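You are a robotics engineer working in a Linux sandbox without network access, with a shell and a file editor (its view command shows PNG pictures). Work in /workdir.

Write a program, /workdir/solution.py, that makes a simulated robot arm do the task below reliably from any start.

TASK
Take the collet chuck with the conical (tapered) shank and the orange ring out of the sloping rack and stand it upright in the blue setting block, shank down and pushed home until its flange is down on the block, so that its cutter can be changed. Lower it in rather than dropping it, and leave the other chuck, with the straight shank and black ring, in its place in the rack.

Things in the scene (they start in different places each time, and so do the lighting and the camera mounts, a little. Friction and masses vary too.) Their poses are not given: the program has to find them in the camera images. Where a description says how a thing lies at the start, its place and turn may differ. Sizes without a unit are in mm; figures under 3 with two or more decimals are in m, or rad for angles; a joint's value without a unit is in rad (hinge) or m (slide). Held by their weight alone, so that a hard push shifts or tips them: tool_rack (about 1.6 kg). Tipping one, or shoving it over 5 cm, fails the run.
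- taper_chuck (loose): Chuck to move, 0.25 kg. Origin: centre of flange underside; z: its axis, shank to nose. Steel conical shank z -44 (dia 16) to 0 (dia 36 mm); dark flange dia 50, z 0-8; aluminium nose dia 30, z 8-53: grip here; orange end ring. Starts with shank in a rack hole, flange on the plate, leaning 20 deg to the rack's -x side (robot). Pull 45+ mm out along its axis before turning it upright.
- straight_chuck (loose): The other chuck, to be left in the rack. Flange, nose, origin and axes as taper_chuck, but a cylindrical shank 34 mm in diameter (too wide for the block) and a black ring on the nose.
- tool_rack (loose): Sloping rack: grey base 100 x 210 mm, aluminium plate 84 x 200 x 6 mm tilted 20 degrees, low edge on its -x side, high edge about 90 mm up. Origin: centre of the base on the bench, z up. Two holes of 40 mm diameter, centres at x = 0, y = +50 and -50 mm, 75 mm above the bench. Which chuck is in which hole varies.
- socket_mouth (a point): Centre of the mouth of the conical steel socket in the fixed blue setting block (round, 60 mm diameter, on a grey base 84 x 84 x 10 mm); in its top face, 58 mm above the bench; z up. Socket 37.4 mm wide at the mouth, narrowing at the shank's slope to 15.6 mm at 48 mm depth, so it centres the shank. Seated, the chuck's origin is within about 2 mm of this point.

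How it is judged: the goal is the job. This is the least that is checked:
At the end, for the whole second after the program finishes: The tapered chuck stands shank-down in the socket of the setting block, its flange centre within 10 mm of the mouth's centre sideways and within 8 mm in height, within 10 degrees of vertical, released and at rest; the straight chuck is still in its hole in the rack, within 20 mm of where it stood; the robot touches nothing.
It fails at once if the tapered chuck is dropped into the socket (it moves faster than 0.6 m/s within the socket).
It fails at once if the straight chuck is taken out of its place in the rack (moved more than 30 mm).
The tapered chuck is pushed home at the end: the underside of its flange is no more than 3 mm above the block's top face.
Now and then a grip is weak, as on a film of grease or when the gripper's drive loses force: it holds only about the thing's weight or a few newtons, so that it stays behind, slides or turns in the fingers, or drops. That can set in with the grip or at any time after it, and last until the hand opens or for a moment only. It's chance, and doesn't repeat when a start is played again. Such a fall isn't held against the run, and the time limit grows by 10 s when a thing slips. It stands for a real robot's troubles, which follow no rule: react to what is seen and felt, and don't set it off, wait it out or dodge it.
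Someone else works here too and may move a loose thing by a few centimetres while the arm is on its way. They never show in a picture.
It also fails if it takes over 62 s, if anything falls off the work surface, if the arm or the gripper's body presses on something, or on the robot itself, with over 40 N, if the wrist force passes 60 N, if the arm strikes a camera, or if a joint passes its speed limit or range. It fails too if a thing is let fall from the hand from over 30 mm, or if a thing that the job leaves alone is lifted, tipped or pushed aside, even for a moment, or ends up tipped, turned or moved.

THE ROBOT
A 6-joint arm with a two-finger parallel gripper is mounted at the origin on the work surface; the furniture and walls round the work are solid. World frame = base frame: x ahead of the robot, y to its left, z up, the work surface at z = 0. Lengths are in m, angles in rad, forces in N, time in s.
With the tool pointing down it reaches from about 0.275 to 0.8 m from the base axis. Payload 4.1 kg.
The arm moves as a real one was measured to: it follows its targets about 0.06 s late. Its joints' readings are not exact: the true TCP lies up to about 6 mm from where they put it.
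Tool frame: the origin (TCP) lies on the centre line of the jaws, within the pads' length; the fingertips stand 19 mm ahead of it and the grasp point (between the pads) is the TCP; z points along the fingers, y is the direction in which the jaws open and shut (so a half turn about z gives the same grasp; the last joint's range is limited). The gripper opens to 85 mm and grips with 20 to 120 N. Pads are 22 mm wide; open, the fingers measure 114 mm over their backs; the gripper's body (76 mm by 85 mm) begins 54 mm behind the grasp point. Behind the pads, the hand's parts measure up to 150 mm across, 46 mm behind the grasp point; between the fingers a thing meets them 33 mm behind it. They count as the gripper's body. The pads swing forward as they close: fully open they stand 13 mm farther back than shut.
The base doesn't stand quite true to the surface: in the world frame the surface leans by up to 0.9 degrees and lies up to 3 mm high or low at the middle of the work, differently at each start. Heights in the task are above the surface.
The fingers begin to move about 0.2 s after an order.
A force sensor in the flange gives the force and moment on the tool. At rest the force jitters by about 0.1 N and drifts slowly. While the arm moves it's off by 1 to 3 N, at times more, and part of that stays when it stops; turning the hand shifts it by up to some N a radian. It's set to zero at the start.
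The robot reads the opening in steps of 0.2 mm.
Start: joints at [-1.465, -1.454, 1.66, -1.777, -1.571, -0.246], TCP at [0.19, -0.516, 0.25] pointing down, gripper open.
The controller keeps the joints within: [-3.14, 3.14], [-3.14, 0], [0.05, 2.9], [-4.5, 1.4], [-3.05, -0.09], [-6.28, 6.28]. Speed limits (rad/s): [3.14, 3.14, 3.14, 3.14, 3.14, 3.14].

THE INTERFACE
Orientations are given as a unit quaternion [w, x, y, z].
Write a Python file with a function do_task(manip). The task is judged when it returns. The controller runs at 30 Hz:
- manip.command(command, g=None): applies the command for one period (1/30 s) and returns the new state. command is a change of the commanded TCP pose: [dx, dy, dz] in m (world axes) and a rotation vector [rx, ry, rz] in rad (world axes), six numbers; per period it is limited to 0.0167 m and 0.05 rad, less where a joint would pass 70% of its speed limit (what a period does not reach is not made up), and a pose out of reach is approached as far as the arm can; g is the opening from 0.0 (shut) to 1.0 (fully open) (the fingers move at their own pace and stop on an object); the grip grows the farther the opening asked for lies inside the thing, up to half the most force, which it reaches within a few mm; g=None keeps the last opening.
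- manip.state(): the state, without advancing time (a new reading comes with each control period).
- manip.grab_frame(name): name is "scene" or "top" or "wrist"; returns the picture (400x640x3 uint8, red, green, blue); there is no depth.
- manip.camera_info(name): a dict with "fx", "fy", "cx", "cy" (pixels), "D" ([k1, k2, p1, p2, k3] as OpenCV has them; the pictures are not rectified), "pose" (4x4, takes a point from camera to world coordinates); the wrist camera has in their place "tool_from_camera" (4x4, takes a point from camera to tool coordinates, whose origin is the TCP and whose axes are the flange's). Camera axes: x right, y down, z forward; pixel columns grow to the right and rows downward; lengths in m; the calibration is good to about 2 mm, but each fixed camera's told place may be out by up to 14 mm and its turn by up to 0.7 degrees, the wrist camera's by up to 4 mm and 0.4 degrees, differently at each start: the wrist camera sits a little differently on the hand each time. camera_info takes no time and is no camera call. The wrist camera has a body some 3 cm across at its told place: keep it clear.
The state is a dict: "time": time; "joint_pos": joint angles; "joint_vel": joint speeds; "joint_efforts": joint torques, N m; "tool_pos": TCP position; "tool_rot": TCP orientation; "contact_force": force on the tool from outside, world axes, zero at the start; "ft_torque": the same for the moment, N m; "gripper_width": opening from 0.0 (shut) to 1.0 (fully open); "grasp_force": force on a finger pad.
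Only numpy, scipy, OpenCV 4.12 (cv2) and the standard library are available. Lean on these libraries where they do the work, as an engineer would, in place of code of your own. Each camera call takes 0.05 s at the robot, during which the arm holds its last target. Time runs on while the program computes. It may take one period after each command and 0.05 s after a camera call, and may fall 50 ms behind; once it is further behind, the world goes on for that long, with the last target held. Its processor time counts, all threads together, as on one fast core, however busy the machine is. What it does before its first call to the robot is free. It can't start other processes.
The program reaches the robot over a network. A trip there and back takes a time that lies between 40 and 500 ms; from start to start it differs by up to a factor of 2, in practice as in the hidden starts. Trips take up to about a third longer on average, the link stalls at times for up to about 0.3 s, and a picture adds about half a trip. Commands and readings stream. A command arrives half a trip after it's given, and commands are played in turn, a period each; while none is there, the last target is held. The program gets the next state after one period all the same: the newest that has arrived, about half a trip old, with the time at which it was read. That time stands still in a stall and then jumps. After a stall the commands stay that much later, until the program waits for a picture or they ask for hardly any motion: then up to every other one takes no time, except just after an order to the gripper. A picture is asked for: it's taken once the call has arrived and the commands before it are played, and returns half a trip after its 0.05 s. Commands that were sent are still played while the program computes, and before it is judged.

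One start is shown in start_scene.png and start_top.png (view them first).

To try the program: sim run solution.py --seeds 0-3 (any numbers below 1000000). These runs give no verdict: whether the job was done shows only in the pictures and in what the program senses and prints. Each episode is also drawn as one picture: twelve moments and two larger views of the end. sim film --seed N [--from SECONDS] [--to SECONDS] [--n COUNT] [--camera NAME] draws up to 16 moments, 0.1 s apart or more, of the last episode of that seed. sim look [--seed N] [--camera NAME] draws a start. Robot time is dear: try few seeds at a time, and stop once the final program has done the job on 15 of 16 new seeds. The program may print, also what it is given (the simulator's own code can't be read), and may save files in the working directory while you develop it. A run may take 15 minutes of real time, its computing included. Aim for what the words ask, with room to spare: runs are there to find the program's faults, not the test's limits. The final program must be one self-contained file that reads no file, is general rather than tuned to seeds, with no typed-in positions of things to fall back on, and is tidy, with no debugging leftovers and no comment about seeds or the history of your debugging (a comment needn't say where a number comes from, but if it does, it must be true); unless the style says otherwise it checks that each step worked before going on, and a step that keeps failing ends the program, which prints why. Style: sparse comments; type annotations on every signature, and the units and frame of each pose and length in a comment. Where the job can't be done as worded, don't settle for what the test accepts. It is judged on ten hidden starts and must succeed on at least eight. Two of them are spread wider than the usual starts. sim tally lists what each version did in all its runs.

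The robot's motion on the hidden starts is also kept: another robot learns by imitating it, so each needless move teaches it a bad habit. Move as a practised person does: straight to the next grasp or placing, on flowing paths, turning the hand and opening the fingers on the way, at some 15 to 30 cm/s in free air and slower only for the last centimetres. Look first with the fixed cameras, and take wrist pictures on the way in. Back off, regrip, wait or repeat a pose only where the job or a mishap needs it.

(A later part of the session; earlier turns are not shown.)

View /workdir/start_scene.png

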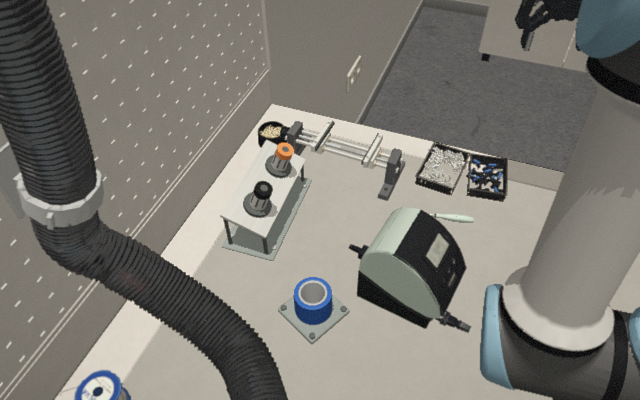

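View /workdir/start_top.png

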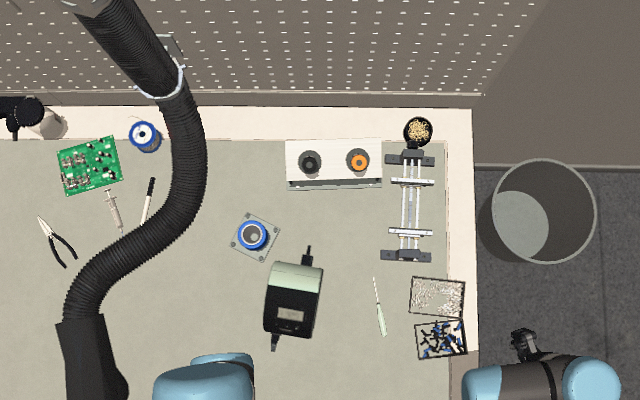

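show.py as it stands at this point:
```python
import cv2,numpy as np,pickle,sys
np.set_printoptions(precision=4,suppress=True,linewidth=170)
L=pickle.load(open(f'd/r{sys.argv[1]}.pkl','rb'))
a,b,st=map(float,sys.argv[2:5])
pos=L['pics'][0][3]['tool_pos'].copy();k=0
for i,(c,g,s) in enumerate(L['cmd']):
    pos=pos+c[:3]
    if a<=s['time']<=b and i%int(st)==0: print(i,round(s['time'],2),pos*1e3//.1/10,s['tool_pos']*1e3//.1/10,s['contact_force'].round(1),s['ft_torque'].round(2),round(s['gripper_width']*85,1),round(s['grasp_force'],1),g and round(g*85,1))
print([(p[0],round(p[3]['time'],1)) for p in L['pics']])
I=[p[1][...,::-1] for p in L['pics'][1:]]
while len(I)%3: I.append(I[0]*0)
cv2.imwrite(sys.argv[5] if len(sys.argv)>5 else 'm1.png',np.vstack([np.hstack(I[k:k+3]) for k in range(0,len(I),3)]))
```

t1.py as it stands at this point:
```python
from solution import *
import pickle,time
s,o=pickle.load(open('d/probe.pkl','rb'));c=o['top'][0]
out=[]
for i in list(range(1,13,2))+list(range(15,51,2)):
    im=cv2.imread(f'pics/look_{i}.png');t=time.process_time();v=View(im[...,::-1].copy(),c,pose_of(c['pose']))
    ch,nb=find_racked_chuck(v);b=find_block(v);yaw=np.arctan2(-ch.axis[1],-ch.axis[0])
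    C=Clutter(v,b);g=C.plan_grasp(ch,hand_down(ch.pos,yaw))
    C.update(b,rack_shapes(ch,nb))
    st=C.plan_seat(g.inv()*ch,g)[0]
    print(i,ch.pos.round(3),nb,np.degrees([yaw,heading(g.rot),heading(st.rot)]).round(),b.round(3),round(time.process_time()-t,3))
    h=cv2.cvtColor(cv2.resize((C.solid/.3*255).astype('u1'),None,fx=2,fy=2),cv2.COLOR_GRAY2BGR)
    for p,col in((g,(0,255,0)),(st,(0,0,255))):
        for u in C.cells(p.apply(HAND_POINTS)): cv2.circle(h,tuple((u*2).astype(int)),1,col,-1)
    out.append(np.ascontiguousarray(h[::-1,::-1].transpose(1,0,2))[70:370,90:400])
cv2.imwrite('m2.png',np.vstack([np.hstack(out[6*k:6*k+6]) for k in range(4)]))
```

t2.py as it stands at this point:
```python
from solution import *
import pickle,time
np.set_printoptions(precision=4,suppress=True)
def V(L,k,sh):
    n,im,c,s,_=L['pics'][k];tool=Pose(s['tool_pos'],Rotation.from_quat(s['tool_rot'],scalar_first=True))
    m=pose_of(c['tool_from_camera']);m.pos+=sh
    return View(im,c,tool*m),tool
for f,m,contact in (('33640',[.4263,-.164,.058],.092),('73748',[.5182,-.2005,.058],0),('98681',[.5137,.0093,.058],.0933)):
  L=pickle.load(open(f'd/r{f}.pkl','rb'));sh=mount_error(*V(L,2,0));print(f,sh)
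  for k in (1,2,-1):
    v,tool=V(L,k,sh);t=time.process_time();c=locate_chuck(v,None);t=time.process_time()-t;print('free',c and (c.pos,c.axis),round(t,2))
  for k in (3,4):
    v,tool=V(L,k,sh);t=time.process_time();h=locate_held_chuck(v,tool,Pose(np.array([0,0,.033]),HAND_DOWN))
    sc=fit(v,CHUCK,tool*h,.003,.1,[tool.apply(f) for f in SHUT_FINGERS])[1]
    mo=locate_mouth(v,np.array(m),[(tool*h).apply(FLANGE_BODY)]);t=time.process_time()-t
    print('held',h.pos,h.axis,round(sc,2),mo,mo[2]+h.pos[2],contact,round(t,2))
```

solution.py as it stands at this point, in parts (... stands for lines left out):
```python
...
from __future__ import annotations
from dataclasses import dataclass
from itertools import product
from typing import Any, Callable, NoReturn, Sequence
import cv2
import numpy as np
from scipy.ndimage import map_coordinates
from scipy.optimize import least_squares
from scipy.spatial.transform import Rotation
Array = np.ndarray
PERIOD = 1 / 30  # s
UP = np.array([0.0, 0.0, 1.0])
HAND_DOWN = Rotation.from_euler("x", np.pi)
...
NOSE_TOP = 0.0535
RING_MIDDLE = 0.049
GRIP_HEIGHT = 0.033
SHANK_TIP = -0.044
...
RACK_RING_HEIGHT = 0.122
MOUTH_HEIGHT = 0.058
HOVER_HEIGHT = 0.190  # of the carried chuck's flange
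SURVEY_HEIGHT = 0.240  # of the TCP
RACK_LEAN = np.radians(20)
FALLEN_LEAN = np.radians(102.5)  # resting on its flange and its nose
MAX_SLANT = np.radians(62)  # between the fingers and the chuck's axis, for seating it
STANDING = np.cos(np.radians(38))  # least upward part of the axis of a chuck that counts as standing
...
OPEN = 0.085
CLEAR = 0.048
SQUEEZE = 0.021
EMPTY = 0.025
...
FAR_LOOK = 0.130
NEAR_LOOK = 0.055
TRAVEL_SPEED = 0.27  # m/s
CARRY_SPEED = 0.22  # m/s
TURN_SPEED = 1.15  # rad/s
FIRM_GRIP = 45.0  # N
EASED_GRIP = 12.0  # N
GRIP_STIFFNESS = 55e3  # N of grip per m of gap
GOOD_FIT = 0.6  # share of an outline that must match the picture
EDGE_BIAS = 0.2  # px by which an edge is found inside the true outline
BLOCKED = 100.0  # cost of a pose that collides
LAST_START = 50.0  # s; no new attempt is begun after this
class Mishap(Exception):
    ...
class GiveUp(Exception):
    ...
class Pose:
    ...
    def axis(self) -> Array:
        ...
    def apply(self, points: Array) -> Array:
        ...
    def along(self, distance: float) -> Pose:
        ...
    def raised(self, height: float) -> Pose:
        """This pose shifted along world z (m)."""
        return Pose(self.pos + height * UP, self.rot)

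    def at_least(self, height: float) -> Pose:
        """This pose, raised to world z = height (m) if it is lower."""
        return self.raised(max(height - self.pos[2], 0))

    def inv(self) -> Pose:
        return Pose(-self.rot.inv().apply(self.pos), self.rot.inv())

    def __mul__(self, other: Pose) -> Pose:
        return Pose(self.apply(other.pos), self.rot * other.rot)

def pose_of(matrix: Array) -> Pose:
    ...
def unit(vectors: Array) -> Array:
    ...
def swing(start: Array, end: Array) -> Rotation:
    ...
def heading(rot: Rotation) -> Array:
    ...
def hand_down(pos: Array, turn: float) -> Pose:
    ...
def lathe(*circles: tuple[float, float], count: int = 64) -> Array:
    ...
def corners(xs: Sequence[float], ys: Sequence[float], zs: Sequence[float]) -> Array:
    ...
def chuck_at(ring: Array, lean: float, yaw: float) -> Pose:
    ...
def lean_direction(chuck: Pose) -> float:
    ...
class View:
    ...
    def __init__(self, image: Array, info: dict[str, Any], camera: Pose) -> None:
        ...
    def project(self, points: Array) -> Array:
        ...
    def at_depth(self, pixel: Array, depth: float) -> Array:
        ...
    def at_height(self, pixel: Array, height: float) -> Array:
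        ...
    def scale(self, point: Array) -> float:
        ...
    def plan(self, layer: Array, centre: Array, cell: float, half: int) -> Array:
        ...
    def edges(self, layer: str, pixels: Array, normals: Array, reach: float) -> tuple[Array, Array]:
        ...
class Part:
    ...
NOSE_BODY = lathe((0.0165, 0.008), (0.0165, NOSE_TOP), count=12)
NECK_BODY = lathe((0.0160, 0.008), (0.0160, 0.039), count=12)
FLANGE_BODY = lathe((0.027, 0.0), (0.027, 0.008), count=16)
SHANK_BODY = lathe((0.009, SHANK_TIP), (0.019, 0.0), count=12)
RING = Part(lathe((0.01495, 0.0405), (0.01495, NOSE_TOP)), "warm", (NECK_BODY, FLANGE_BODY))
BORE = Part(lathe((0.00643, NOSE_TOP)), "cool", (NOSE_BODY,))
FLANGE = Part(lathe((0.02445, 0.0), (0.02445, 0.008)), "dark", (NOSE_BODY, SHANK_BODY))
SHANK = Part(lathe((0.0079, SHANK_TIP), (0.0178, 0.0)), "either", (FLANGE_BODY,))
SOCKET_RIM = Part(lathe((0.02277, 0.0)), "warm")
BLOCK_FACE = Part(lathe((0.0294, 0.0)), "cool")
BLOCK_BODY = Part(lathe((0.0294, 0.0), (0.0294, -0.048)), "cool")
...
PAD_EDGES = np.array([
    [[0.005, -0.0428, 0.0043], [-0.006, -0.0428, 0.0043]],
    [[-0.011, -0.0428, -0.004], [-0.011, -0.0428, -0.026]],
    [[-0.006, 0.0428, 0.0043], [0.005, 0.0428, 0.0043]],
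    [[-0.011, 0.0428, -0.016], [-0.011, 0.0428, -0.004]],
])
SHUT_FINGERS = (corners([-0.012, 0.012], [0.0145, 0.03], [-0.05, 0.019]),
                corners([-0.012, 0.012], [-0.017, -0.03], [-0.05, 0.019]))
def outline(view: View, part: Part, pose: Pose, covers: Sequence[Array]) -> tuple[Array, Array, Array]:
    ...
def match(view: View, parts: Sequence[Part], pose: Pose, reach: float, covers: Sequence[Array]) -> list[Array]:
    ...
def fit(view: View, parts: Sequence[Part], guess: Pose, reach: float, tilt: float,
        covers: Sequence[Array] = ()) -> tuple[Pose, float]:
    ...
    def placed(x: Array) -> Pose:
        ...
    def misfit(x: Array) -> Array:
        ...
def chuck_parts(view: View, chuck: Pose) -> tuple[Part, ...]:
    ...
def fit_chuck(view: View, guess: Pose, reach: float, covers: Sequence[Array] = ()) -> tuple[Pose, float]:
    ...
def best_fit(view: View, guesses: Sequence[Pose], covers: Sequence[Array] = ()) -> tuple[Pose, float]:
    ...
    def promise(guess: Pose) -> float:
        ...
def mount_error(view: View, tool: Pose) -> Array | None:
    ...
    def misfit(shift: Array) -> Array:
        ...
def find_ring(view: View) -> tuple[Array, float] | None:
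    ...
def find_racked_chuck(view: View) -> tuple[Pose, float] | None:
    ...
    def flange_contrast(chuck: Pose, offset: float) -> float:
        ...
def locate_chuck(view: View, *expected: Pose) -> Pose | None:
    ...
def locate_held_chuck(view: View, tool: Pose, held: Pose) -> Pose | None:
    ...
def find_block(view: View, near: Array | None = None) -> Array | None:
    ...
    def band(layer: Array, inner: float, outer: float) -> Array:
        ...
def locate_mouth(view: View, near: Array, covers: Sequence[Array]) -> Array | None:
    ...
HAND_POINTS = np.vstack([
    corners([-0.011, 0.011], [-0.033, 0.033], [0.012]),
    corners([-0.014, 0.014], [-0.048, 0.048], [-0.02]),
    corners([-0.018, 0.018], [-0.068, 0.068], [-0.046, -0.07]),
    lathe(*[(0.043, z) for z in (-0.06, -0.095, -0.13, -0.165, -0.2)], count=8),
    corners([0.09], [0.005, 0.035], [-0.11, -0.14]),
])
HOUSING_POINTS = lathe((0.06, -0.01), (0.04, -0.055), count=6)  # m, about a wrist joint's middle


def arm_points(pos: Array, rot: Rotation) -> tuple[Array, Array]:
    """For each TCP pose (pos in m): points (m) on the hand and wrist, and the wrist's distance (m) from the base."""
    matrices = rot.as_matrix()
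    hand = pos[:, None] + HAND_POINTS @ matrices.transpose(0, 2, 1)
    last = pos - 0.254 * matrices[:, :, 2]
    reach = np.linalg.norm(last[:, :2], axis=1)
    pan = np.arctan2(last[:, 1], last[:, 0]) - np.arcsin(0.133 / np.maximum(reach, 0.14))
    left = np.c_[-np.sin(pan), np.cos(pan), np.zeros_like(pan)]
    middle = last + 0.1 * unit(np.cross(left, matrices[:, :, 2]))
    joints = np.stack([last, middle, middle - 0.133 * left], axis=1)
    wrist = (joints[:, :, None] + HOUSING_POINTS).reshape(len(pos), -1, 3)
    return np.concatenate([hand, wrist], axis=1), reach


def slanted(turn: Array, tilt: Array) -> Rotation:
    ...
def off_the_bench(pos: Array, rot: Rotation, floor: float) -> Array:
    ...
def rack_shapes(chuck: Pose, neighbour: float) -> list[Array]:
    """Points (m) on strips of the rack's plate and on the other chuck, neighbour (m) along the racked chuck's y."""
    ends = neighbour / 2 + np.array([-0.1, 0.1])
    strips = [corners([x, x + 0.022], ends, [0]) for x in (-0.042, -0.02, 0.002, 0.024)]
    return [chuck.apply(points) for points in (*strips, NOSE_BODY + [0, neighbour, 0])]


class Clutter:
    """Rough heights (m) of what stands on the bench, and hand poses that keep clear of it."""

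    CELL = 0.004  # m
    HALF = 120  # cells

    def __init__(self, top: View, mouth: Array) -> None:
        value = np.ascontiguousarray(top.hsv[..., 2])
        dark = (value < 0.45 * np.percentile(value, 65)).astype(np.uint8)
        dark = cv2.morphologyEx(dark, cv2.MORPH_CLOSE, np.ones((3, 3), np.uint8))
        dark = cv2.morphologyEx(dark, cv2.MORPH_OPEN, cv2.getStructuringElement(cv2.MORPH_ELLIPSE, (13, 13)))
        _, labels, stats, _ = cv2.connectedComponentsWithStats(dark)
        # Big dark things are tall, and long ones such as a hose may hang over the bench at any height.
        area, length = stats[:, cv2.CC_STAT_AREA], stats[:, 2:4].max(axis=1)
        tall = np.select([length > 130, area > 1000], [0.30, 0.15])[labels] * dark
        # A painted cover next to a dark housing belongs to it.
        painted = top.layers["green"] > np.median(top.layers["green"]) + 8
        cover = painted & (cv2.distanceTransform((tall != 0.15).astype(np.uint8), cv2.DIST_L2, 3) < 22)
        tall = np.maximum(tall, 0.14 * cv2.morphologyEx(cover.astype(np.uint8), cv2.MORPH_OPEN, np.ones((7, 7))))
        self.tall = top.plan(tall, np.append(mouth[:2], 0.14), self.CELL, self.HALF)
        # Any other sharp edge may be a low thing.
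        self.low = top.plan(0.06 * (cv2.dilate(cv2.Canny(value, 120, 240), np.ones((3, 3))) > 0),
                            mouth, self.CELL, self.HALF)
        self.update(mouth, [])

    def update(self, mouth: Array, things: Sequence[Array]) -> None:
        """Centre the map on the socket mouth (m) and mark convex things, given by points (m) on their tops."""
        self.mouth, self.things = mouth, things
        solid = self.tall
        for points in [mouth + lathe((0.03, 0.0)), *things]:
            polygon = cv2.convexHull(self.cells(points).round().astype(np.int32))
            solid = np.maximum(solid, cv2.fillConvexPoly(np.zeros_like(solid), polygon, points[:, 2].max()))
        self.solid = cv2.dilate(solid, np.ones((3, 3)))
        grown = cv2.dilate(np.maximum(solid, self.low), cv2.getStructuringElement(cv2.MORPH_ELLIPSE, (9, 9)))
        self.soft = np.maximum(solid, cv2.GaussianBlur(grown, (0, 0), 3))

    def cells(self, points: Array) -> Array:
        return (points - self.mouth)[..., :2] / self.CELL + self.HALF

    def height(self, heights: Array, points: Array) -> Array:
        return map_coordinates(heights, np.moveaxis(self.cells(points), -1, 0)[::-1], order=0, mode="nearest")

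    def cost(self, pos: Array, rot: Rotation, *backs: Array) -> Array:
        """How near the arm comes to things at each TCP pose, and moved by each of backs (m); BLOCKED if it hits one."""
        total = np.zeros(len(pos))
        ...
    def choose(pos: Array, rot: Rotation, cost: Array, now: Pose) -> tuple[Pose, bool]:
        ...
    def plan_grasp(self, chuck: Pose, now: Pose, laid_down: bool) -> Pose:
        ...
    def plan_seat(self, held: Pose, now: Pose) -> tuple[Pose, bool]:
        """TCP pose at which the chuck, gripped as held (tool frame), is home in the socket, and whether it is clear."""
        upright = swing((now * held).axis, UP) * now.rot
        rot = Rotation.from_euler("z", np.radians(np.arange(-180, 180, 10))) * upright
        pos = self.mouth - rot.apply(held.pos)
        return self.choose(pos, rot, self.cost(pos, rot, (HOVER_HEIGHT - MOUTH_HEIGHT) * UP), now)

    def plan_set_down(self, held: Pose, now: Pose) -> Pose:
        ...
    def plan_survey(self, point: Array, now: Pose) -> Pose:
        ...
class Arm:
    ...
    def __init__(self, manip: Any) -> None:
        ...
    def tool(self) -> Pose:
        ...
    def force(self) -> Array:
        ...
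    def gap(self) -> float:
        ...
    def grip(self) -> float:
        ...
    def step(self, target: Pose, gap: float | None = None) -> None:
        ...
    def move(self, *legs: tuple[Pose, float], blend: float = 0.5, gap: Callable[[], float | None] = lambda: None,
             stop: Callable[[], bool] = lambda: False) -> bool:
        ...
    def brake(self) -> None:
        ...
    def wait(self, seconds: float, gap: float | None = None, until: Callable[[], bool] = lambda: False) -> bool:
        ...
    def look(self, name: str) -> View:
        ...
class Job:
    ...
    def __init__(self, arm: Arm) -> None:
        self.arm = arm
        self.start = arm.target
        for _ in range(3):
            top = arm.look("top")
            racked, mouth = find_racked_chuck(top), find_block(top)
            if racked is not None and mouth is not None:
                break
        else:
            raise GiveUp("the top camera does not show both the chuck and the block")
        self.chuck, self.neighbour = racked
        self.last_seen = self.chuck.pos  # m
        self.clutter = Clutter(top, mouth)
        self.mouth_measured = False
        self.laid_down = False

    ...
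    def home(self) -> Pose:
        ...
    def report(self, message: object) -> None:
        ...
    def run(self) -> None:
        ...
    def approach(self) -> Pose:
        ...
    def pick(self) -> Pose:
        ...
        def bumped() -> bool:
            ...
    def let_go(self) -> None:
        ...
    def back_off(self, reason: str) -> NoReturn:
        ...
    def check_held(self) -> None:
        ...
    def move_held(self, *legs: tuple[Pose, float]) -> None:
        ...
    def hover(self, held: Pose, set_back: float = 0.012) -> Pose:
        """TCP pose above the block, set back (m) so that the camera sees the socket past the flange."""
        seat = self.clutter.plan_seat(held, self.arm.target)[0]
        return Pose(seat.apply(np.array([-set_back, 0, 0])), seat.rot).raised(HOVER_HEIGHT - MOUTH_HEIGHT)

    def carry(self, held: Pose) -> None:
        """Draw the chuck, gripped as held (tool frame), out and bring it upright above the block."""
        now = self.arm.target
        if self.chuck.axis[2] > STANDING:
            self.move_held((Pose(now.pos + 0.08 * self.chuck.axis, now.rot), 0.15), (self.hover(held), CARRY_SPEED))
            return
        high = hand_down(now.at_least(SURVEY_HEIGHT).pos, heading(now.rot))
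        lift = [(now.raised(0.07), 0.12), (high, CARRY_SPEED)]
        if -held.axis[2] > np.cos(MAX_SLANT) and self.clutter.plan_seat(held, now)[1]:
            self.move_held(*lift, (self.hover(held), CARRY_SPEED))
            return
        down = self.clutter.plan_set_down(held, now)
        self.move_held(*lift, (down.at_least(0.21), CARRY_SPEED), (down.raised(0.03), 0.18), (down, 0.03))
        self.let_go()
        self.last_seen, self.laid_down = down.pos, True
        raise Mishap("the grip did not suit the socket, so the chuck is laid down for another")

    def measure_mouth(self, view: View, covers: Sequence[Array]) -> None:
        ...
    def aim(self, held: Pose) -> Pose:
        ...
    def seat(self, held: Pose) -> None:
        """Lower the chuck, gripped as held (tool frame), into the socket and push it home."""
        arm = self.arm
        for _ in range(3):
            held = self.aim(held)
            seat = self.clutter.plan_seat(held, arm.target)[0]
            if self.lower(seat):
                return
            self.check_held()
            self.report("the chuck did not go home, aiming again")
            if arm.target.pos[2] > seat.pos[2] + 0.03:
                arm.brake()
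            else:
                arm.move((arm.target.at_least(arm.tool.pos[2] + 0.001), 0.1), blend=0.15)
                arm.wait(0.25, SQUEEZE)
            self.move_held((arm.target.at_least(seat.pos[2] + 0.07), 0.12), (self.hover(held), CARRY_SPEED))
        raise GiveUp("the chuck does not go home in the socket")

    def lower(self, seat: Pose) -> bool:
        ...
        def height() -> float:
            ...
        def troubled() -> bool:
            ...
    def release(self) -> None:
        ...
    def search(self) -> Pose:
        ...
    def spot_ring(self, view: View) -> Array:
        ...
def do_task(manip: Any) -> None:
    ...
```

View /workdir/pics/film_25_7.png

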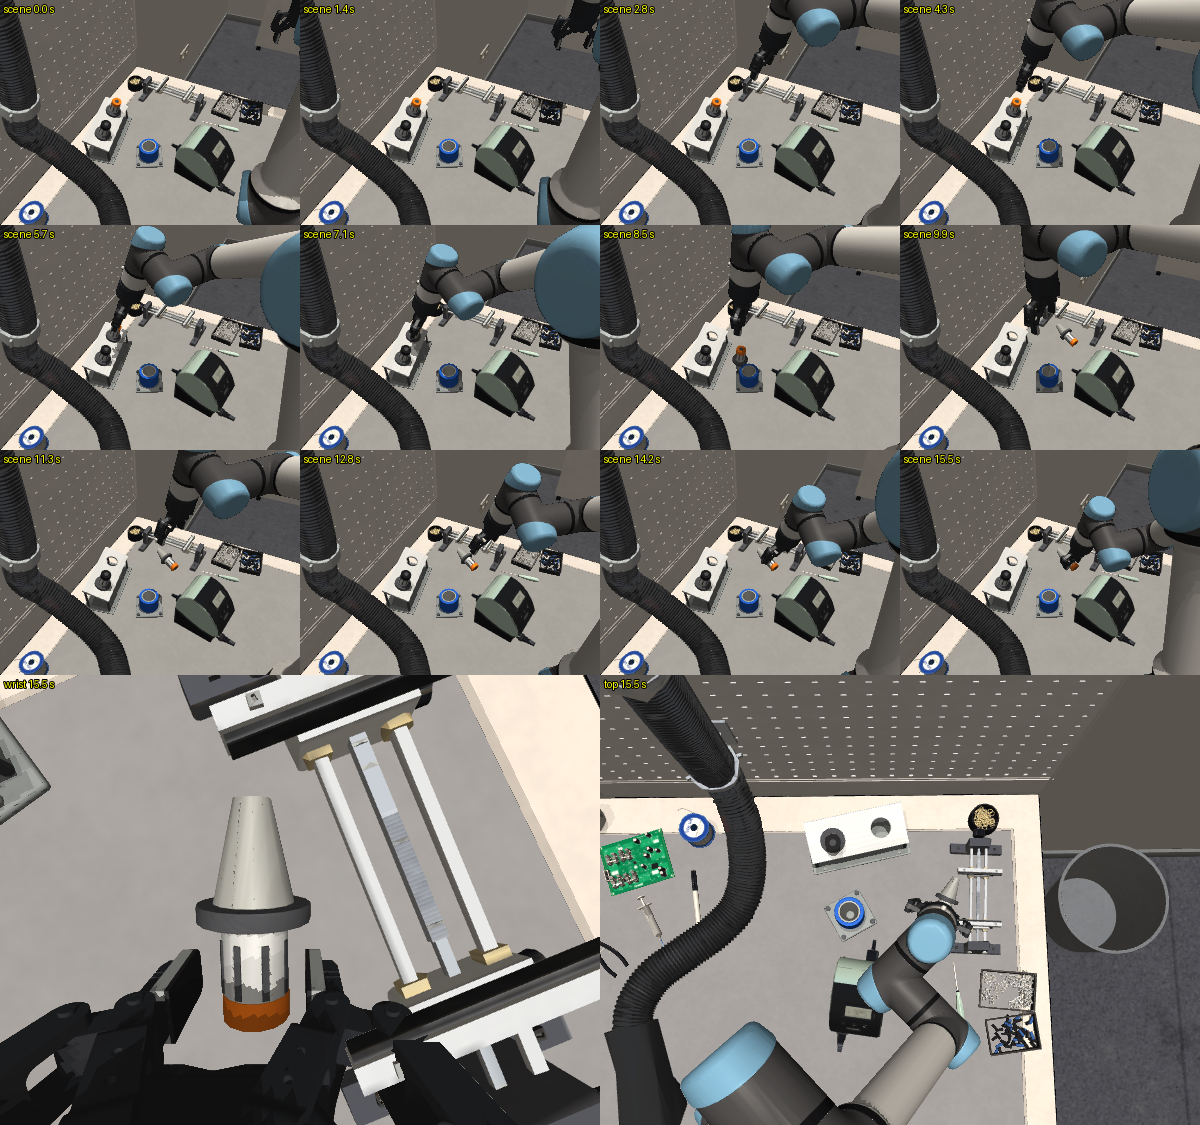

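```bash
cd /workdir; python3 - <<'E'
s=open('solution.py').read()
def rep(a,b):
    global s
    assert s.count(a)==1,a
    s=s.replace(a,b)
i=s.index("        self.tall = top.plan");j=s.index("        self.update(mouth, [])")
s=s[:i]+'''        # Patches dense with edges are equipment; a lone edge may be a low thing or only a shadow's.
        edges = cv2.dilate(cv2.Canny(value, 120, 240) // 255, np.ones((3, 3)))
        dense = cv2.morphologyEx(cv2.morphologyEx(edges, cv2.MORPH_CLOSE, disc(7)), cv2.MORPH_OPEN, disc(9))
        equipment = top.plan(0.09 * dense, mouth, self.CELL, self.HALF)
        cv2.circle(equipment, (self.HALF, self.HALF), round(0.068 / self.CELL), 0, cv2.FILLED)
        self.tall = np.maximum(top.plan(tall, np.append(mouth[:2], 0.14), self.CELL, self.HALF), equipment)
        self.low = top.plan(0.03 * edges, mouth, self.CELL, self.HALF)
'''+s[j:]
rep("cv2.getStructuringElement(cv2.MORPH_ELLIPSE, (13, 13))","disc(13)")
rep("cv2.getStructuringElement(cv2.MORPH_ELLIPSE, (9, 9))","disc(9)")
rep('''def arm_points(''','''def disc(size: int) -> Array:
    return cv2.getStructuringElement(cv2.MORPH_ELLIPSE, (size, size))


def arm_points(''')
open('solution.py','w').write(s)
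E
sed -i 's/C.plan_grasp(ch,hand_down(ch.pos,yaw))/C.plan_grasp(ch,hand_down(ch.pos,yaw),False)/' t1.py; python3 t1.py | sed 's/\[ *0\.[^]]*\]//g' | awk '{printf "%s; ", $0}'
```

View /workdir/m2.png

```text
1  0.1 [-2. -2. 28.]  0.128; 3  0.1 [26. 26. 26.]  0.119; 5  0.1 [14. 14. 14.]  0.121; 7  0.1 [  14.   14. -106.]  0.115; 9  0.1 [-10. -10. -10.]  0.124; 11  -0.1 [-20. -20. -60.]  0.12; 15  -0.1 [-12. -12. -22.]  0.121; 17  0.1 [12. 12. 22.]  0.123; 19  -0.1 [ -8.   2. -98.]  0.124; 21  -0.1 [ 20.   0. -90.]  0.124; 23  0.1 [   4.    4. -106.]  0.12; 25  -0.1 [-20. -20. -20.]  0.12; 27  0.1 [ -6.  -6. -76.]  0.113; 29  0.1 [2. 2. 2.]  0.114; 31  -0.1 [20. 20. 20.]  0.115; 33  -0.1 [-2. -2. -2.]  0.119; 35  0.1 [-6. -6. -6.]  0.118; 37  -0.1 [ -2. -12. -22.]  0.117; 39  -0.1 [-6. -6. -6.]  0.117; 41  -0.1 [-4.  6.  6.]  0.141; 43  -0.1 [-8. -8. -8.]  0.131; 45  -0.1 [-0.  0. 20.]  0.129; 47  -0.1 [8. 8. 8.]  0.114; 49  0.1 [-8. -8. -8.]  0.123;
```

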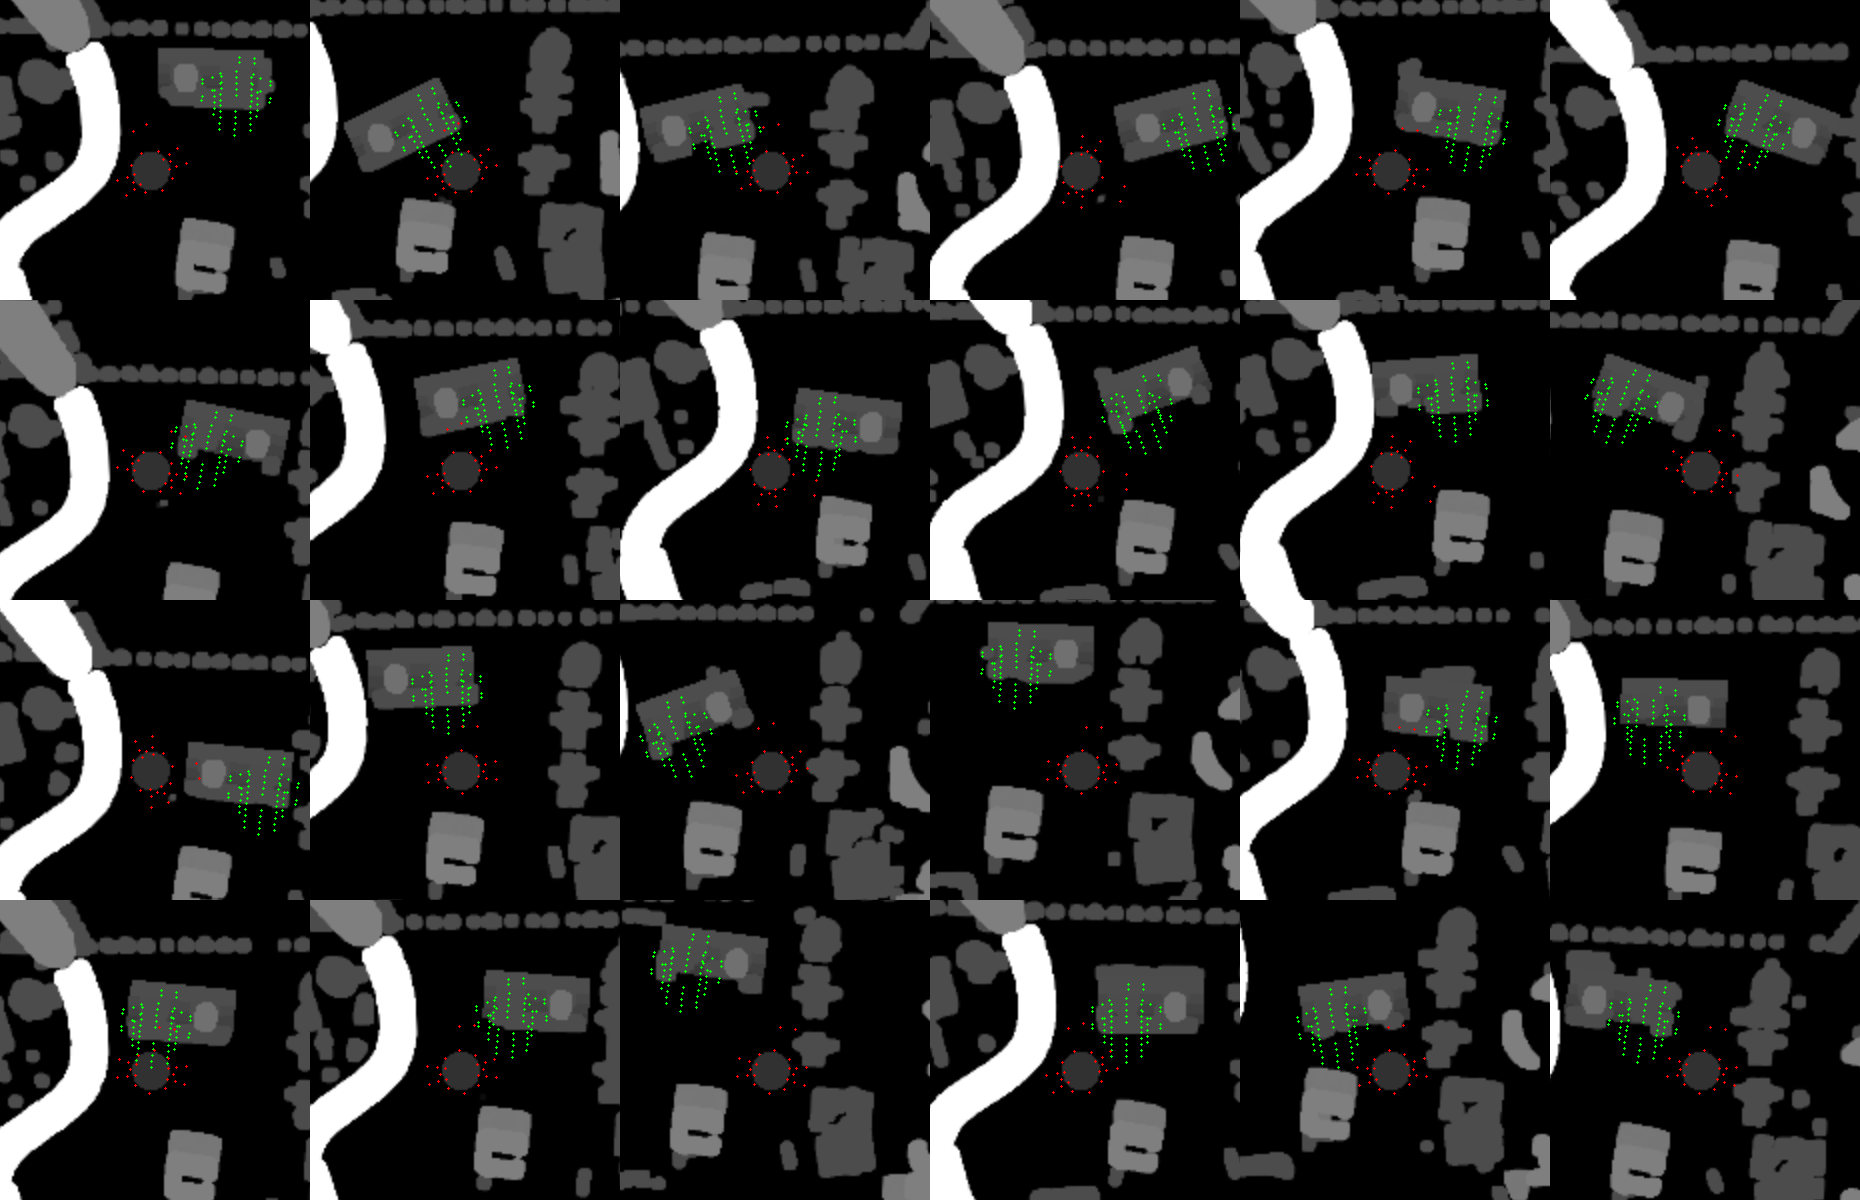

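```bash
cd /workdir; python3 - <<'E'
s=open('solution.py').read()
def rep(a,b):
    global s
    assert s.count(a)==1,a
    s=s.replace(a,b)
rep('''        cv2.circle(equipment, (self.HALF, self.HALF), round(0.068 / self.CELL), 0, cv2.FILLED)
''','''        self.mouth = mouth
        for known in (mouth + lathe((0.068, 0.0)), rack):
            cv2.fillConvexPoly(equipment, self.polygon(known), 0)
''')
rep('''    def __init__(self, top: View, mouth: Array) -> None:
''','''    def __init__(self, top: View, mouth: Array, rack: Array) -> None:
        """mouth: the socket (m), rack: points (m) round the rack, both as the top view has them."""
''')
rep('''            polygon = cv2.convexHull(self.cells(points).round().astype(np.int32))
            solid = np.maximum(solid, cv2.fillConvexPoly(np.zeros_like(solid), polygon, points[:, 2].max()))
''','''            patch = cv2.fillConvexPoly(np.zeros_like(solid), self.polygon(points), points[:, 2].max())
            solid = np.maximum(solid, patch)
''')
rep('''    def height(self, heights''','''    def polygon(self, points: Array) -> Array:
        return cv2.convexHull(self.cells(points).round().astype(np.int32))

    def height(self, heights''')
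rep('''        self.clutter = Clutter(top, mouth)
''','''        rack = corners([-0.085, 0.07], self.neighbour / 2 + np.array([-0.12, 0.12]), [0])
        self.clutter = Clutter(top, mouth, self.chuck.apply(rack))
''')
open('solution.py','w').write(s)
E
sed -i 's/C=Clutter(v,b)/C=Clutter(v,b,ch.apply(corners([-.085,.07],nb\/2+np.array([-.12,.12]),[0])))/' t1.py; python3 t1.py | sed 's/\[ *0\.[^]]*\]//g' | awk '{printf "%s; ", $0}'; echo; (cat solution.py wrap.py drop.py; echo "DROP_AT=27") > dev.py; sim run dev.py --seeds 3,6,15
```

```text
1  0.1 [-2. -2. 28.]  0.216; 3  0.1 [26. 26. 26.]  0.196; 5  0.1 [14. 14. 14.]  0.194; 7  0.1 [  14.   14. -106.]  0.186; 9  0.1 [-10. -10. -10.]  0.191; 11  -0.1 [-20. -20. -60.]  0.186; 15  -0.1 [-12. -12. -22.]  0.198; 17  0.1 [12. 12. 22.]  0.176; 19  -0.1 [ -8.  -8. -98.]  0.165; 21  -0.1 [ 20.  20. -90.]  0.165; 23  0.1 [ 4.  4. 24.]  0.169; 25  -0.1 [-20. -20. -20.]  0.177; 27  0.1 [ -6.  -6. -76.]  0.178; 29  0.1 [2. 2. 2.]  0.185; 31  -0.1 [20. 20. 20.]  0.179; 33  -0.1 [-2. -2. -2.]  0.18; 35  0.1 [-6. -6. -6.]  0.194; 37  -0.1 [-2. -2. -2.]  0.18; 39  -0.1 [-6. -6. -6.]  0.175; 41  -0.1 [-4. -4. -4.]  0.182; 43  -0.1 [-8. -8. -8.]  0.195; 45  -0.1 [-0.  0. 20.]  0.173; 47  -0.1 [8. 8. 8.]  0.172; 49  0.1 [-8. -8. -8.]  0.173; 
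seed 3: ran (56.93 s, 1.99 s of it while the program computed)
  peaks (forces smoothed over 0.04 s; joint_speed as a share of its limit): {'wrist_N': 29.86, 'joint_speed': 0.49}
  printed:
      find_racked_chuck (array([ 633.5, -220.7,   76. ]), array([20., 14.]))
      locate_chuck (array([ 633.5, -205.2,   74.3]), array([20.6, 15.3]))
      locate_chuck (array([ 634.1, -205.6,   74.9]), array([20.8, 15.4]))
    8.5 s: the chuck slipped out of the fingers
      locate_chuck (array([ 416.5, -121.9,   21.5]), array([105.7, 146.1]))
      locate_mouth [509.   25.1  55.7]
      locate_chuck (array([ 419.9, -122.6,   22.9]), array([102.2, 146.7]))
      locate_chuck (array([ 420.2, -122.7,   23.3]), array([102.8, 146.9]))
    23.7 s: the grip did not suit the socket, so the chuck is laid down for another
      locate_chuck (array([ 476.3, -123.7,   19.4]), array([103.2,  89.9]))
      locate_chuck (array([ 478. , -124.6,   23.1]), array([105.7,  89.6]))
      locate_chuck (array([ 478.5, -126.4,   24. ]), array([104.7,  89.5]))
      locate_held_chuck (array([27.1, -0.1, 31.1]), array([-46.8,  -0.4]))
      locate_mouth None
      lower True dz 2.1 [15.  -2.3 16.3] grip 28 t 39.2 41.5 head -80.0
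      locate_chuck (array([513. ,  23.6,  58.9]), array([ 1.4, 16.5]))
      locate_chuck (array([511.9,  23.3,  59.7]), array([ 1.1, 26.8]))
      locate_chuck (array([512.4,  23.7,  57.5]), array([0.8, 1.4]))
      locate_held_chuck (array([-0.2, -0.3, 32.4]), array([0.7, 0.3]))
      locate_mouth [513.4  23.6  58.6]
      lower True dz -0.2 [-2.5  0.  10. ] grip 14 t 50.8 53.5 head -91.0
      locate_chuck (array([513.9,  23.5,  57.5]), array([0.8, 4.2]))
    55.4 s: the chuck stands home in the block
    log d/r98681.pkl
seed 6: ran (12.05 s, 0.42 s of it while the program computed)
  peaks (forces smoothed over 0.04 s; joint_speed as a share of its limit): {'wrist_N': 4.39, 'joint_speed': 0.3}
  printed:
      find_racked_chuck (array([ 657.2, -141.1,   76. ]), array([ 20., -10.]))
      locate_chuck (array([ 656.6, -133. ,   76.7]), array([19. , -9.1]))
      locate_chuck (array([ 657.3, -133.1,   76.4]), array([19.1, -8.9]))
    9.2 s: the chuck slipped out of the fingers
      locate_chuck (array([ 567.3, -267.7,   28.8]), array([  96.7, -159.1]))
      locate_mouth [569.  -18.7  67.1]
    Stopped: the fallen chuck lies where the hand cannot reach it.
    log d/r35363.pkl
seed 15: ran (17.22 s, 0.08 s of it while the program computed)
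  peaks (forces smoothed over 0.04 s; joint_speed as a share of its limit): {'wrist_N': 4.6, 'joint_speed': 0.18}
  printed:
      find_racked_chuck (array([ 657.1, -107.1,   76. ]), array([20., -2.]))
      locate_chuck (array([ 656.3, -107.6,   74.5]), array([19.7,  1.3]))
      locate_chuck (array([ 656.9, -107.9,   74.5]), array([19.7,  1.6]))
    9.9 s: the chuck slipped out of the fingers
      locate_chuck None
    Stopped: no camera shows the chuck.
    log d/r18413.pkl
seed 3 drawn, picture: /workdir/pics/film_28_3.png
seed 6 drawn, picture: /workdir/pics/film_28_6.png
seed 15 drawn, picture: /workdir/pics/film_28_15.png
3 run
```

```bash
cd /workdir; cp d/r98681.pkl d/rdrop3.pkl; python3 show.py drop3 40 42.2 2 | cut -c1-150; python3 - <<'E'
import pickle,cv2,numpy as np
L=pickle.load(open('d/rdrop3.pkl','rb'));A=[L['pics'][k][1] for k in (9,10)]
A.append(pickle.load(open('d/r35363.pkl','rb'))['pics'][3][1]);L=pickle.load(open('d/r18413.pkl','rb'));A+=[L['pics'][k][1] for k in (3,5,6)]
cv2.imwrite('m1.png',np.vstack([np.hstack(A[:3]),np.hstack(A[3:])])[...,::-1])
E
sim film --seed 15 --from 8.8 --to 11 --n 12 --camera scene
```

View /workdir/m1.png

```text
1022 40.07 [510.1  15.4 145.3] [509.9  17.9 191. ] [ 0.2 -0.4 -1.7] [-1.8  -0.3  -0.05] 26.9 59.4 None
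1024 40.11 [510.1  15.4 137.3] [510.   17.3 184.7] [ 0.7 -0.7 -2.4] [-1.93 -0.29 -0.02] 26.9 59.4 None
1026 40.17 [510.1  15.4 129.6] [510.   16.5 175.8] [-0.2 -1.4 -2.9] [-1.98 -0.29 -0.03] 26.9 59.4 None
1028 40.27 [510.1  15.4 122.9] [510.   15.6 160.4] [-0.   0.  -2.3] [-1.97 -0.3  -0.01] 26.9 59.4 None
1030 40.34 [510.1  15.4 117.6] [510.   15.4 152. ] [ 0.3 -0.5 -2.4] [-1.96 -0.29 -0.01] 26.9 59.4 27.8
1032 40.41 [510.1  15.4 113.8] [510.1  15.4 143.9] [ 0.1 -0.4 -2.1] [-1.94 -0.31 -0.04] 26.9 59.4 27.8
1034 40.44 [510.1  15.4 110.9] [510.1  15.4 139.9] [ 0.5 -0.6 -2.7] [-1.93 -0.29 -0.03] 26.9 59.4 27.8
1036 40.51 [510.1  15.4 108.2] [510.1  15.4 132. ] [ 0.  -0.6 -2. ] [-1.96 -0.32 -0.03] 26.9 59.4 27.8
1038 40.62 [510.1  15.4 105.5] [510.   15.4 121.1] [-1.  -0.7 -2.9] [-2.   -0.3  -0.02] 26.9 59.4 27.8
1040 40.65 [510.1  15.4 102.9] [510.   15.4 118.7] [-0.5 -0.5 -4.5] [-2.23 -0.33 -0.02] 26.9 59.4 27.8
1042 40.72 [510.1  15.4 100.5] [510.1  15.4 116.4] [ 1.4 -0.9 -0.9] [-1.78 -0.53 -0.28] 26.9 59.3 27.8
1044 40.81 [510.1  15.4  98.6] [510.4  15.3 112.2] [ 3.9 -1.1 -0.4] [-1.75 -1.11 -0.84] 27.9 26.7 27.8
1046 40.85 [510.1  15.4  97.6] [510.6  15.3 110.5] [ 5.2 -0.9  0.6] [-1.65 -1.33 -1.09] 27.9 26.3 27.8
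1048 40.92 [510.1  15.4  97.2] [510.8  15.2 108. ] [ 7.1 -1.7  1. ] [-1.55 -1.7  -1.45] 27.9 26.4 27.8
1050 41.01 [510.1  15.4  97.2] [511.1  15.1 104.5] [ 9.9 -2.2  2.5] [-1.31 -2.28 -2.07] 27.9 26.7 27.8
1052 41.08 [510.1  15.4  97. ] [511.3  15.1 102. ] [11.2 -1.7  3.5] [-0.99 -2.59 -2.51] 27.9 27.1 None
1054 41.1 [510.1  15.4  96.8] [511.4  15.1 101.2] [12.7 -2.1  3.9] [-0.91 -2.75 -2.7 ] 27.9 27.2 None
1056 41.21 [510.1  15.4  96.7] [511.8  15.   98.7] [16.2 -1.8  5.1] [-0.54 -3.25 -3.35] 27.9 27.5 None
1058 41.25 [510.1  15.4  96.5] [511.8  15.   98.3] [16.6 -1.7  5.6] [-0.47 -3.3  -3.46] 27.9 27.5 None
1060 41.27 [510.1  15.4  96.3] [511.9  15.   98.1] [16.4 -1.8  5.6] [-0.43 -3.33 -3.47] 27.9 27.5 None
1062 41.34 [510.1  15.4  96.1] [511.9  15.   97.9] [16.6 -1.9  5.7] [-0.41 -3.33 -3.48] 27.9 27.5 None
1064 41.47 [510.1  15.4  95.9] [512.   15.   97.8] [16.  -2.5 10.6] [ 0.5  -3.01 -3.27] 27.9 27.6 None
1066 41.53 [510.1  15.4  95.6] [512.   15.   97.7] [15.1 -2.9 13.8] [ 1.14 -2.79 -3.11] 27.9 27.8 None
1068 41.61 [510.1  15.4  95.6] [512.1  15.   97.7] [14.7 -3.5 16.6] [ 1.68 -2.54 -2.96] 27.9 27.8 48.0
1070 41.67 [510.1  15.4  95.6] [512.1  15.   97.6] [14.2 -3.9 19. ] [ 2.15 -2.39 -2.87] 27.9 27.9 48.0
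1072 41.72 [510.1  15.4  95.6] [512.1  15.   97.6] [13.7 -4.4 21.9] [ 2.66 -2.22 -2.74] 27.9 28.0 48.0
1074 41.77 [510.1  15.4  95.6] [512.1  15.   97.5] [12.9 -5.  25.2] [ 3.28 -1.94 -2.55] 27.9 28.2 48.0
1076 41.84 [510.1  15.4  95.6] [512.2  14.9  97.5] [12.2 -5.2 27.6] [ 3.74 -1.75 -2.37] 27.9 28.2 48.0
1078 41.93 [510.1  15.4  95.6] [512.2  14.9  97.5] [12.1 -4.8 27.1] [ 3.64 -1.8  -2.42] 27.9 28.2 48.0
1080 41.99 [510.1  15.4  95.6] [512.2  15.   97.5] [12.4 -5.  27. ] [ 3.63 -1.8  -2.4 ] 27.9 28.2 48.0
1082 42.06 [510.1  15.4  95.6] [510.5  15.2  96.2] [-0.5 -0.7 -0. ] [-1.39 -0.16  0.05] 36.2 0.0 48.0
1084 42.12 [510.1  15.4  95.8] [510.1  15.4  95.8] [ 0.5 -0.7  0.2] [-1.34 -0.19 -0.01] 46.1 0.0 None
[('top', 0.3), ('wrist', 3.4), ('wrist', 4.9), ('wrist', 10.3), ('wrist', 14.4), ('wrist', 16.3), ('wrist', 27.0), ('wrist', 30.4), ('wrist', 31.9), (
picture: /workdir/pics/part_2_15.png
```

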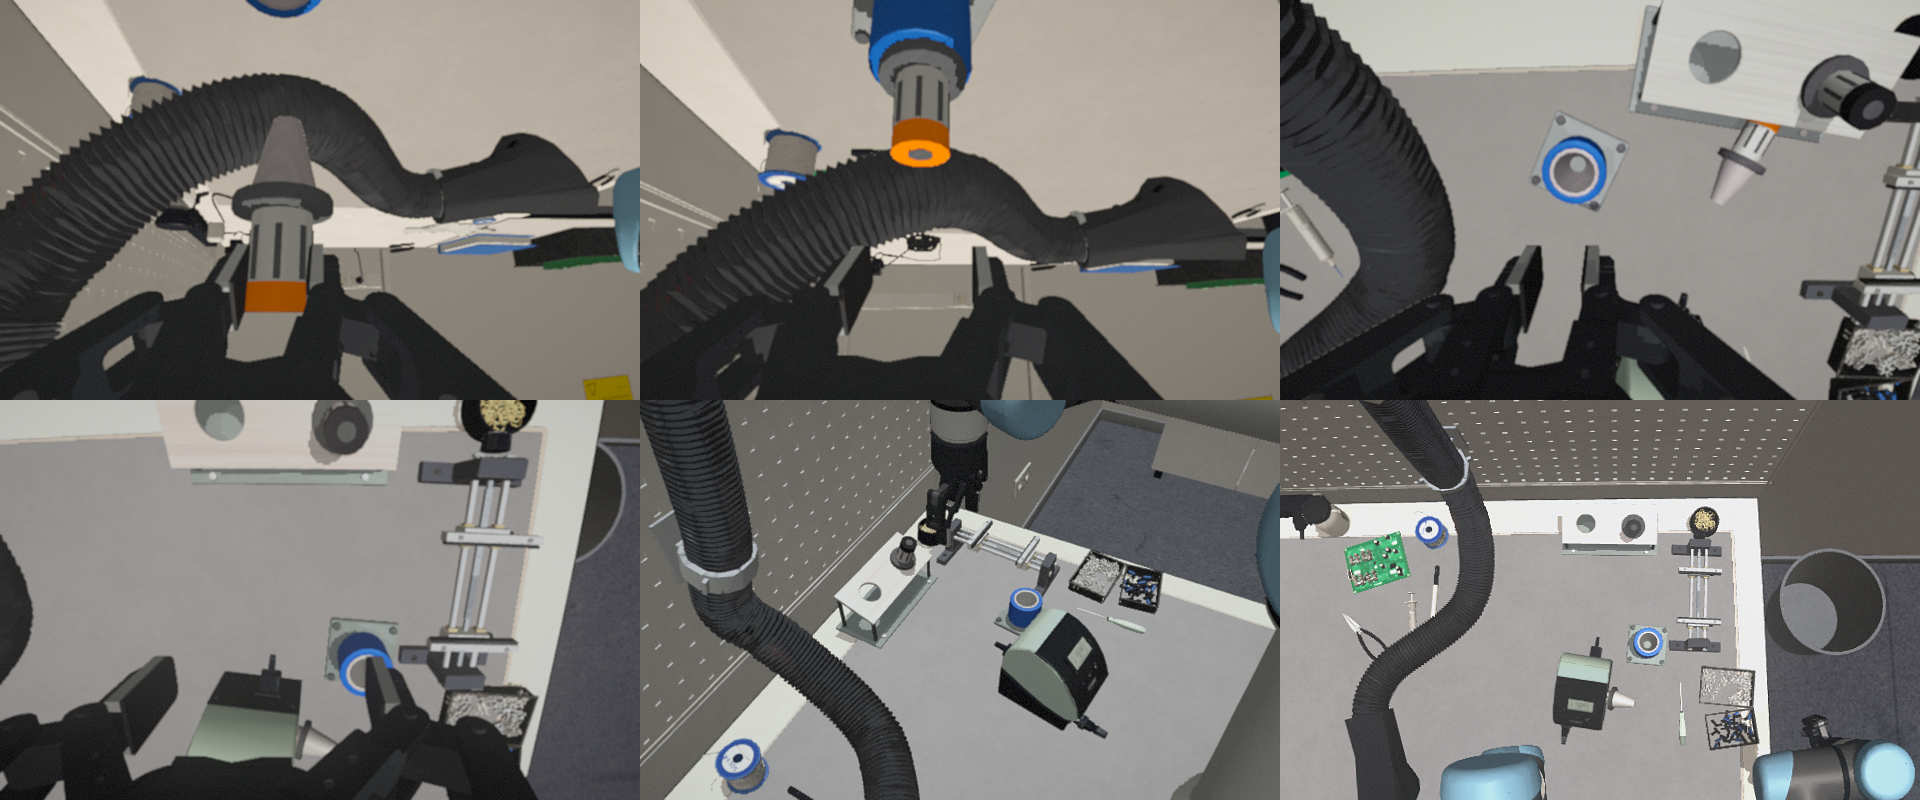

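```bash
cd /workdir; python3 - <<'E'
s=open('solution.py').read()
def rep(a,b):
    global s
    assert s.count(a)==1,a
    s=s.replace(a,b)
rep('''class Clutter:''','''def hover_offset(rot: Rotation, set_back: float = 0.012) -> Array:
    """From the seat to where the wrist camera sees the socket past the held chuck (m), set back (m) from it."""
    return (HOVER_HEIGHT - MOUTH_HEIGHT) * UP - rot.apply([set_back, 0, 0]) - 0.07 * rot.apply(UP) * [1, 1, 0]


class Clutter:''')
rep("self.cost(pos, rot, (HOVER_HEIGHT - MOUTH_HEIGHT) * UP)","self.cost(pos, rot, hover_offset(rot))")
rep('''        """TCP pose above the block, set back (m) so that the camera sees the socket past the flange."""''','''        """TCP pose for aiming the chuck, gripped as held (tool frame), at the socket; set_back in m."""''')
rep("Pose(seat.apply(np.array([-set_back, 0, 0])), seat.rot).raised(HOVER_HEIGHT - MOUTH_HEIGHT)","Pose(seat.pos + hover_offset(seat.rot, set_back), seat.rot)")
rep('''            self.move_held((Pose(now.pos + 0.08 * self.chuck.axis, now.rot), 0.15), (self.hover(held), CARRY_SPEED))
''','''            out, hover = Pose(now.pos + 0.07 * self.chuck.axis, now.rot), self.hover(held)
            # The path tops out early, so that the shank passes over the other chuck.
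            share = min(0.05 / np.linalg.norm(hover.pos - out.pos), 0.5)
            crest = out.towards(hover, share).at_least(hover.pos[2] + 0.01)
            self.move_held((out, 0.15), (crest, CARRY_SPEED), (hover, CARRY_SPEED))
''')
rep('''    def inv(self)''','''    def towards(self, other: Pose, share: float) -> Pose:
        return Pose(self.pos + share * (other.pos - self.pos), (other.rot * self.rot.inv()) ** share * self.rot)

    def inv(self)''')
rep('''            self.move_held((arm.target.at_least(seat.pos[2] + 0.07), 0.12), (self.hover(held), CARRY_SPEED))
''','''            self.move_held((arm.target.at_least(seat.pos[2] + 0.08), 0.12))
''')
open('solution.py','w').write(s)
E
cat > t8.py <<'E'
from solution import *
import pickle,sys
np.set_printoptions(precision=0,suppress=True)
def V(L,k):
    n,im,c,s,_=L['pics'][k];tool=Pose(s['tool_pos'],Rotation.from_quat(s['tool_rot'],scalar_first=True))
    return View(im,c,tool*pose_of(c['tool_from_camera'])),tool
for f in sys.argv[1:]:
    L=pickle.load(open(f'd/r{f}.pkl','rb'));n,im,c,s,_=L['pics'][0];v=View(im,c,pose_of(c['pose']));ch,nb=find_racked_chuck(v);b=find_block(v)
    w=locate_chuck(V(L,2)[0],ch);m=locate_mouth(V(L,3)[0],b,[V(L,3)[1].apply(lathe((.027,.033),(.027,.025)))])
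    other=w.apply(lathe(*[(r,z) for r,z in((.015,.053),(.007,.053),(.015,.04))],count=16)+[0,nb,0]);d=1
    for _,g,s in L['cmd'][L['pics'][2][4]:L['pics'][3][4]]:
        t=Pose(s['tool_pos'],Rotation.from_quat(s['tool_rot'],scalar_first=True)).apply(lathe((.008,.077),(.013,.055),(.025,.033),count=12))
        d=min(d,np.linalg.norm(t[:,None]-other,axis=2).min())
    print(f,'gap to other chuck',round(d*1e3),'rack shift',None if m is None else ((w.pos-ch.pos)-(m-b))[:2]*1e3)
E
python3 t8.py 21973 97701 90118 14813 67340 77703 81346 62297 86636 33640 73748
(cat solution.py wrap.py drop.py; echo "DROP_AT=27") > dev.py; sim run dev.py --seeds 3
```

```text
21973 gap to other chuck 62 rack shift [5. 1.]
97701 gap to other chuck 55 rack shift [2. 4.]
90118 gap to other chuck 25 rack shift [1. 3.]
14813 gap to other chuck 2 rack shift [4. 2.]
67340 gap to other chuck 58 rack shift [-3.  1.]
77703 gap to other chuck 50 rack shift [ 0. -0.]
81346 gap to other chuck 55 rack shift [1. 1.]
62297 gap to other chuck 51 rack shift [4. 0.]
86636 gap to other chuck 62 rack shift [7. 3.]
33640 gap to other chuck 62 rack shift [-3. -1.]
73748 gap to other chuck 59 rack shift [-1.  2.]
seed 3: ran (16.78 s, 1.62 s of it while the program computed)
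  peaks (forces smoothed over 0.04 s; joint_speed as a share of its limit): {'wrist_N': 3.99, 'joint_speed': 0.46}
  printed:
      find_racked_chuck (array([ 633.5, -220.7,   76. ]), array([20., 14.]))
      locate_chuck (array([ 633.4, -205.2,   74.6]), array([20.6, 15.3]))
      locate_chuck (array([ 634.2, -205.6,   74.6]), array([20.8, 15.4]))
    8.4 s: the chuck slipped out of the fingers
      locate_chuck None
      locate_chuck None
      locate_chuck None
      locate_chuck None
    Stopped: the chuck's pose cannot be made out.
    log d/r98681.pkl
seed 3 drawn, picture: /workdir/pics/film_29_3.png
1 run
```

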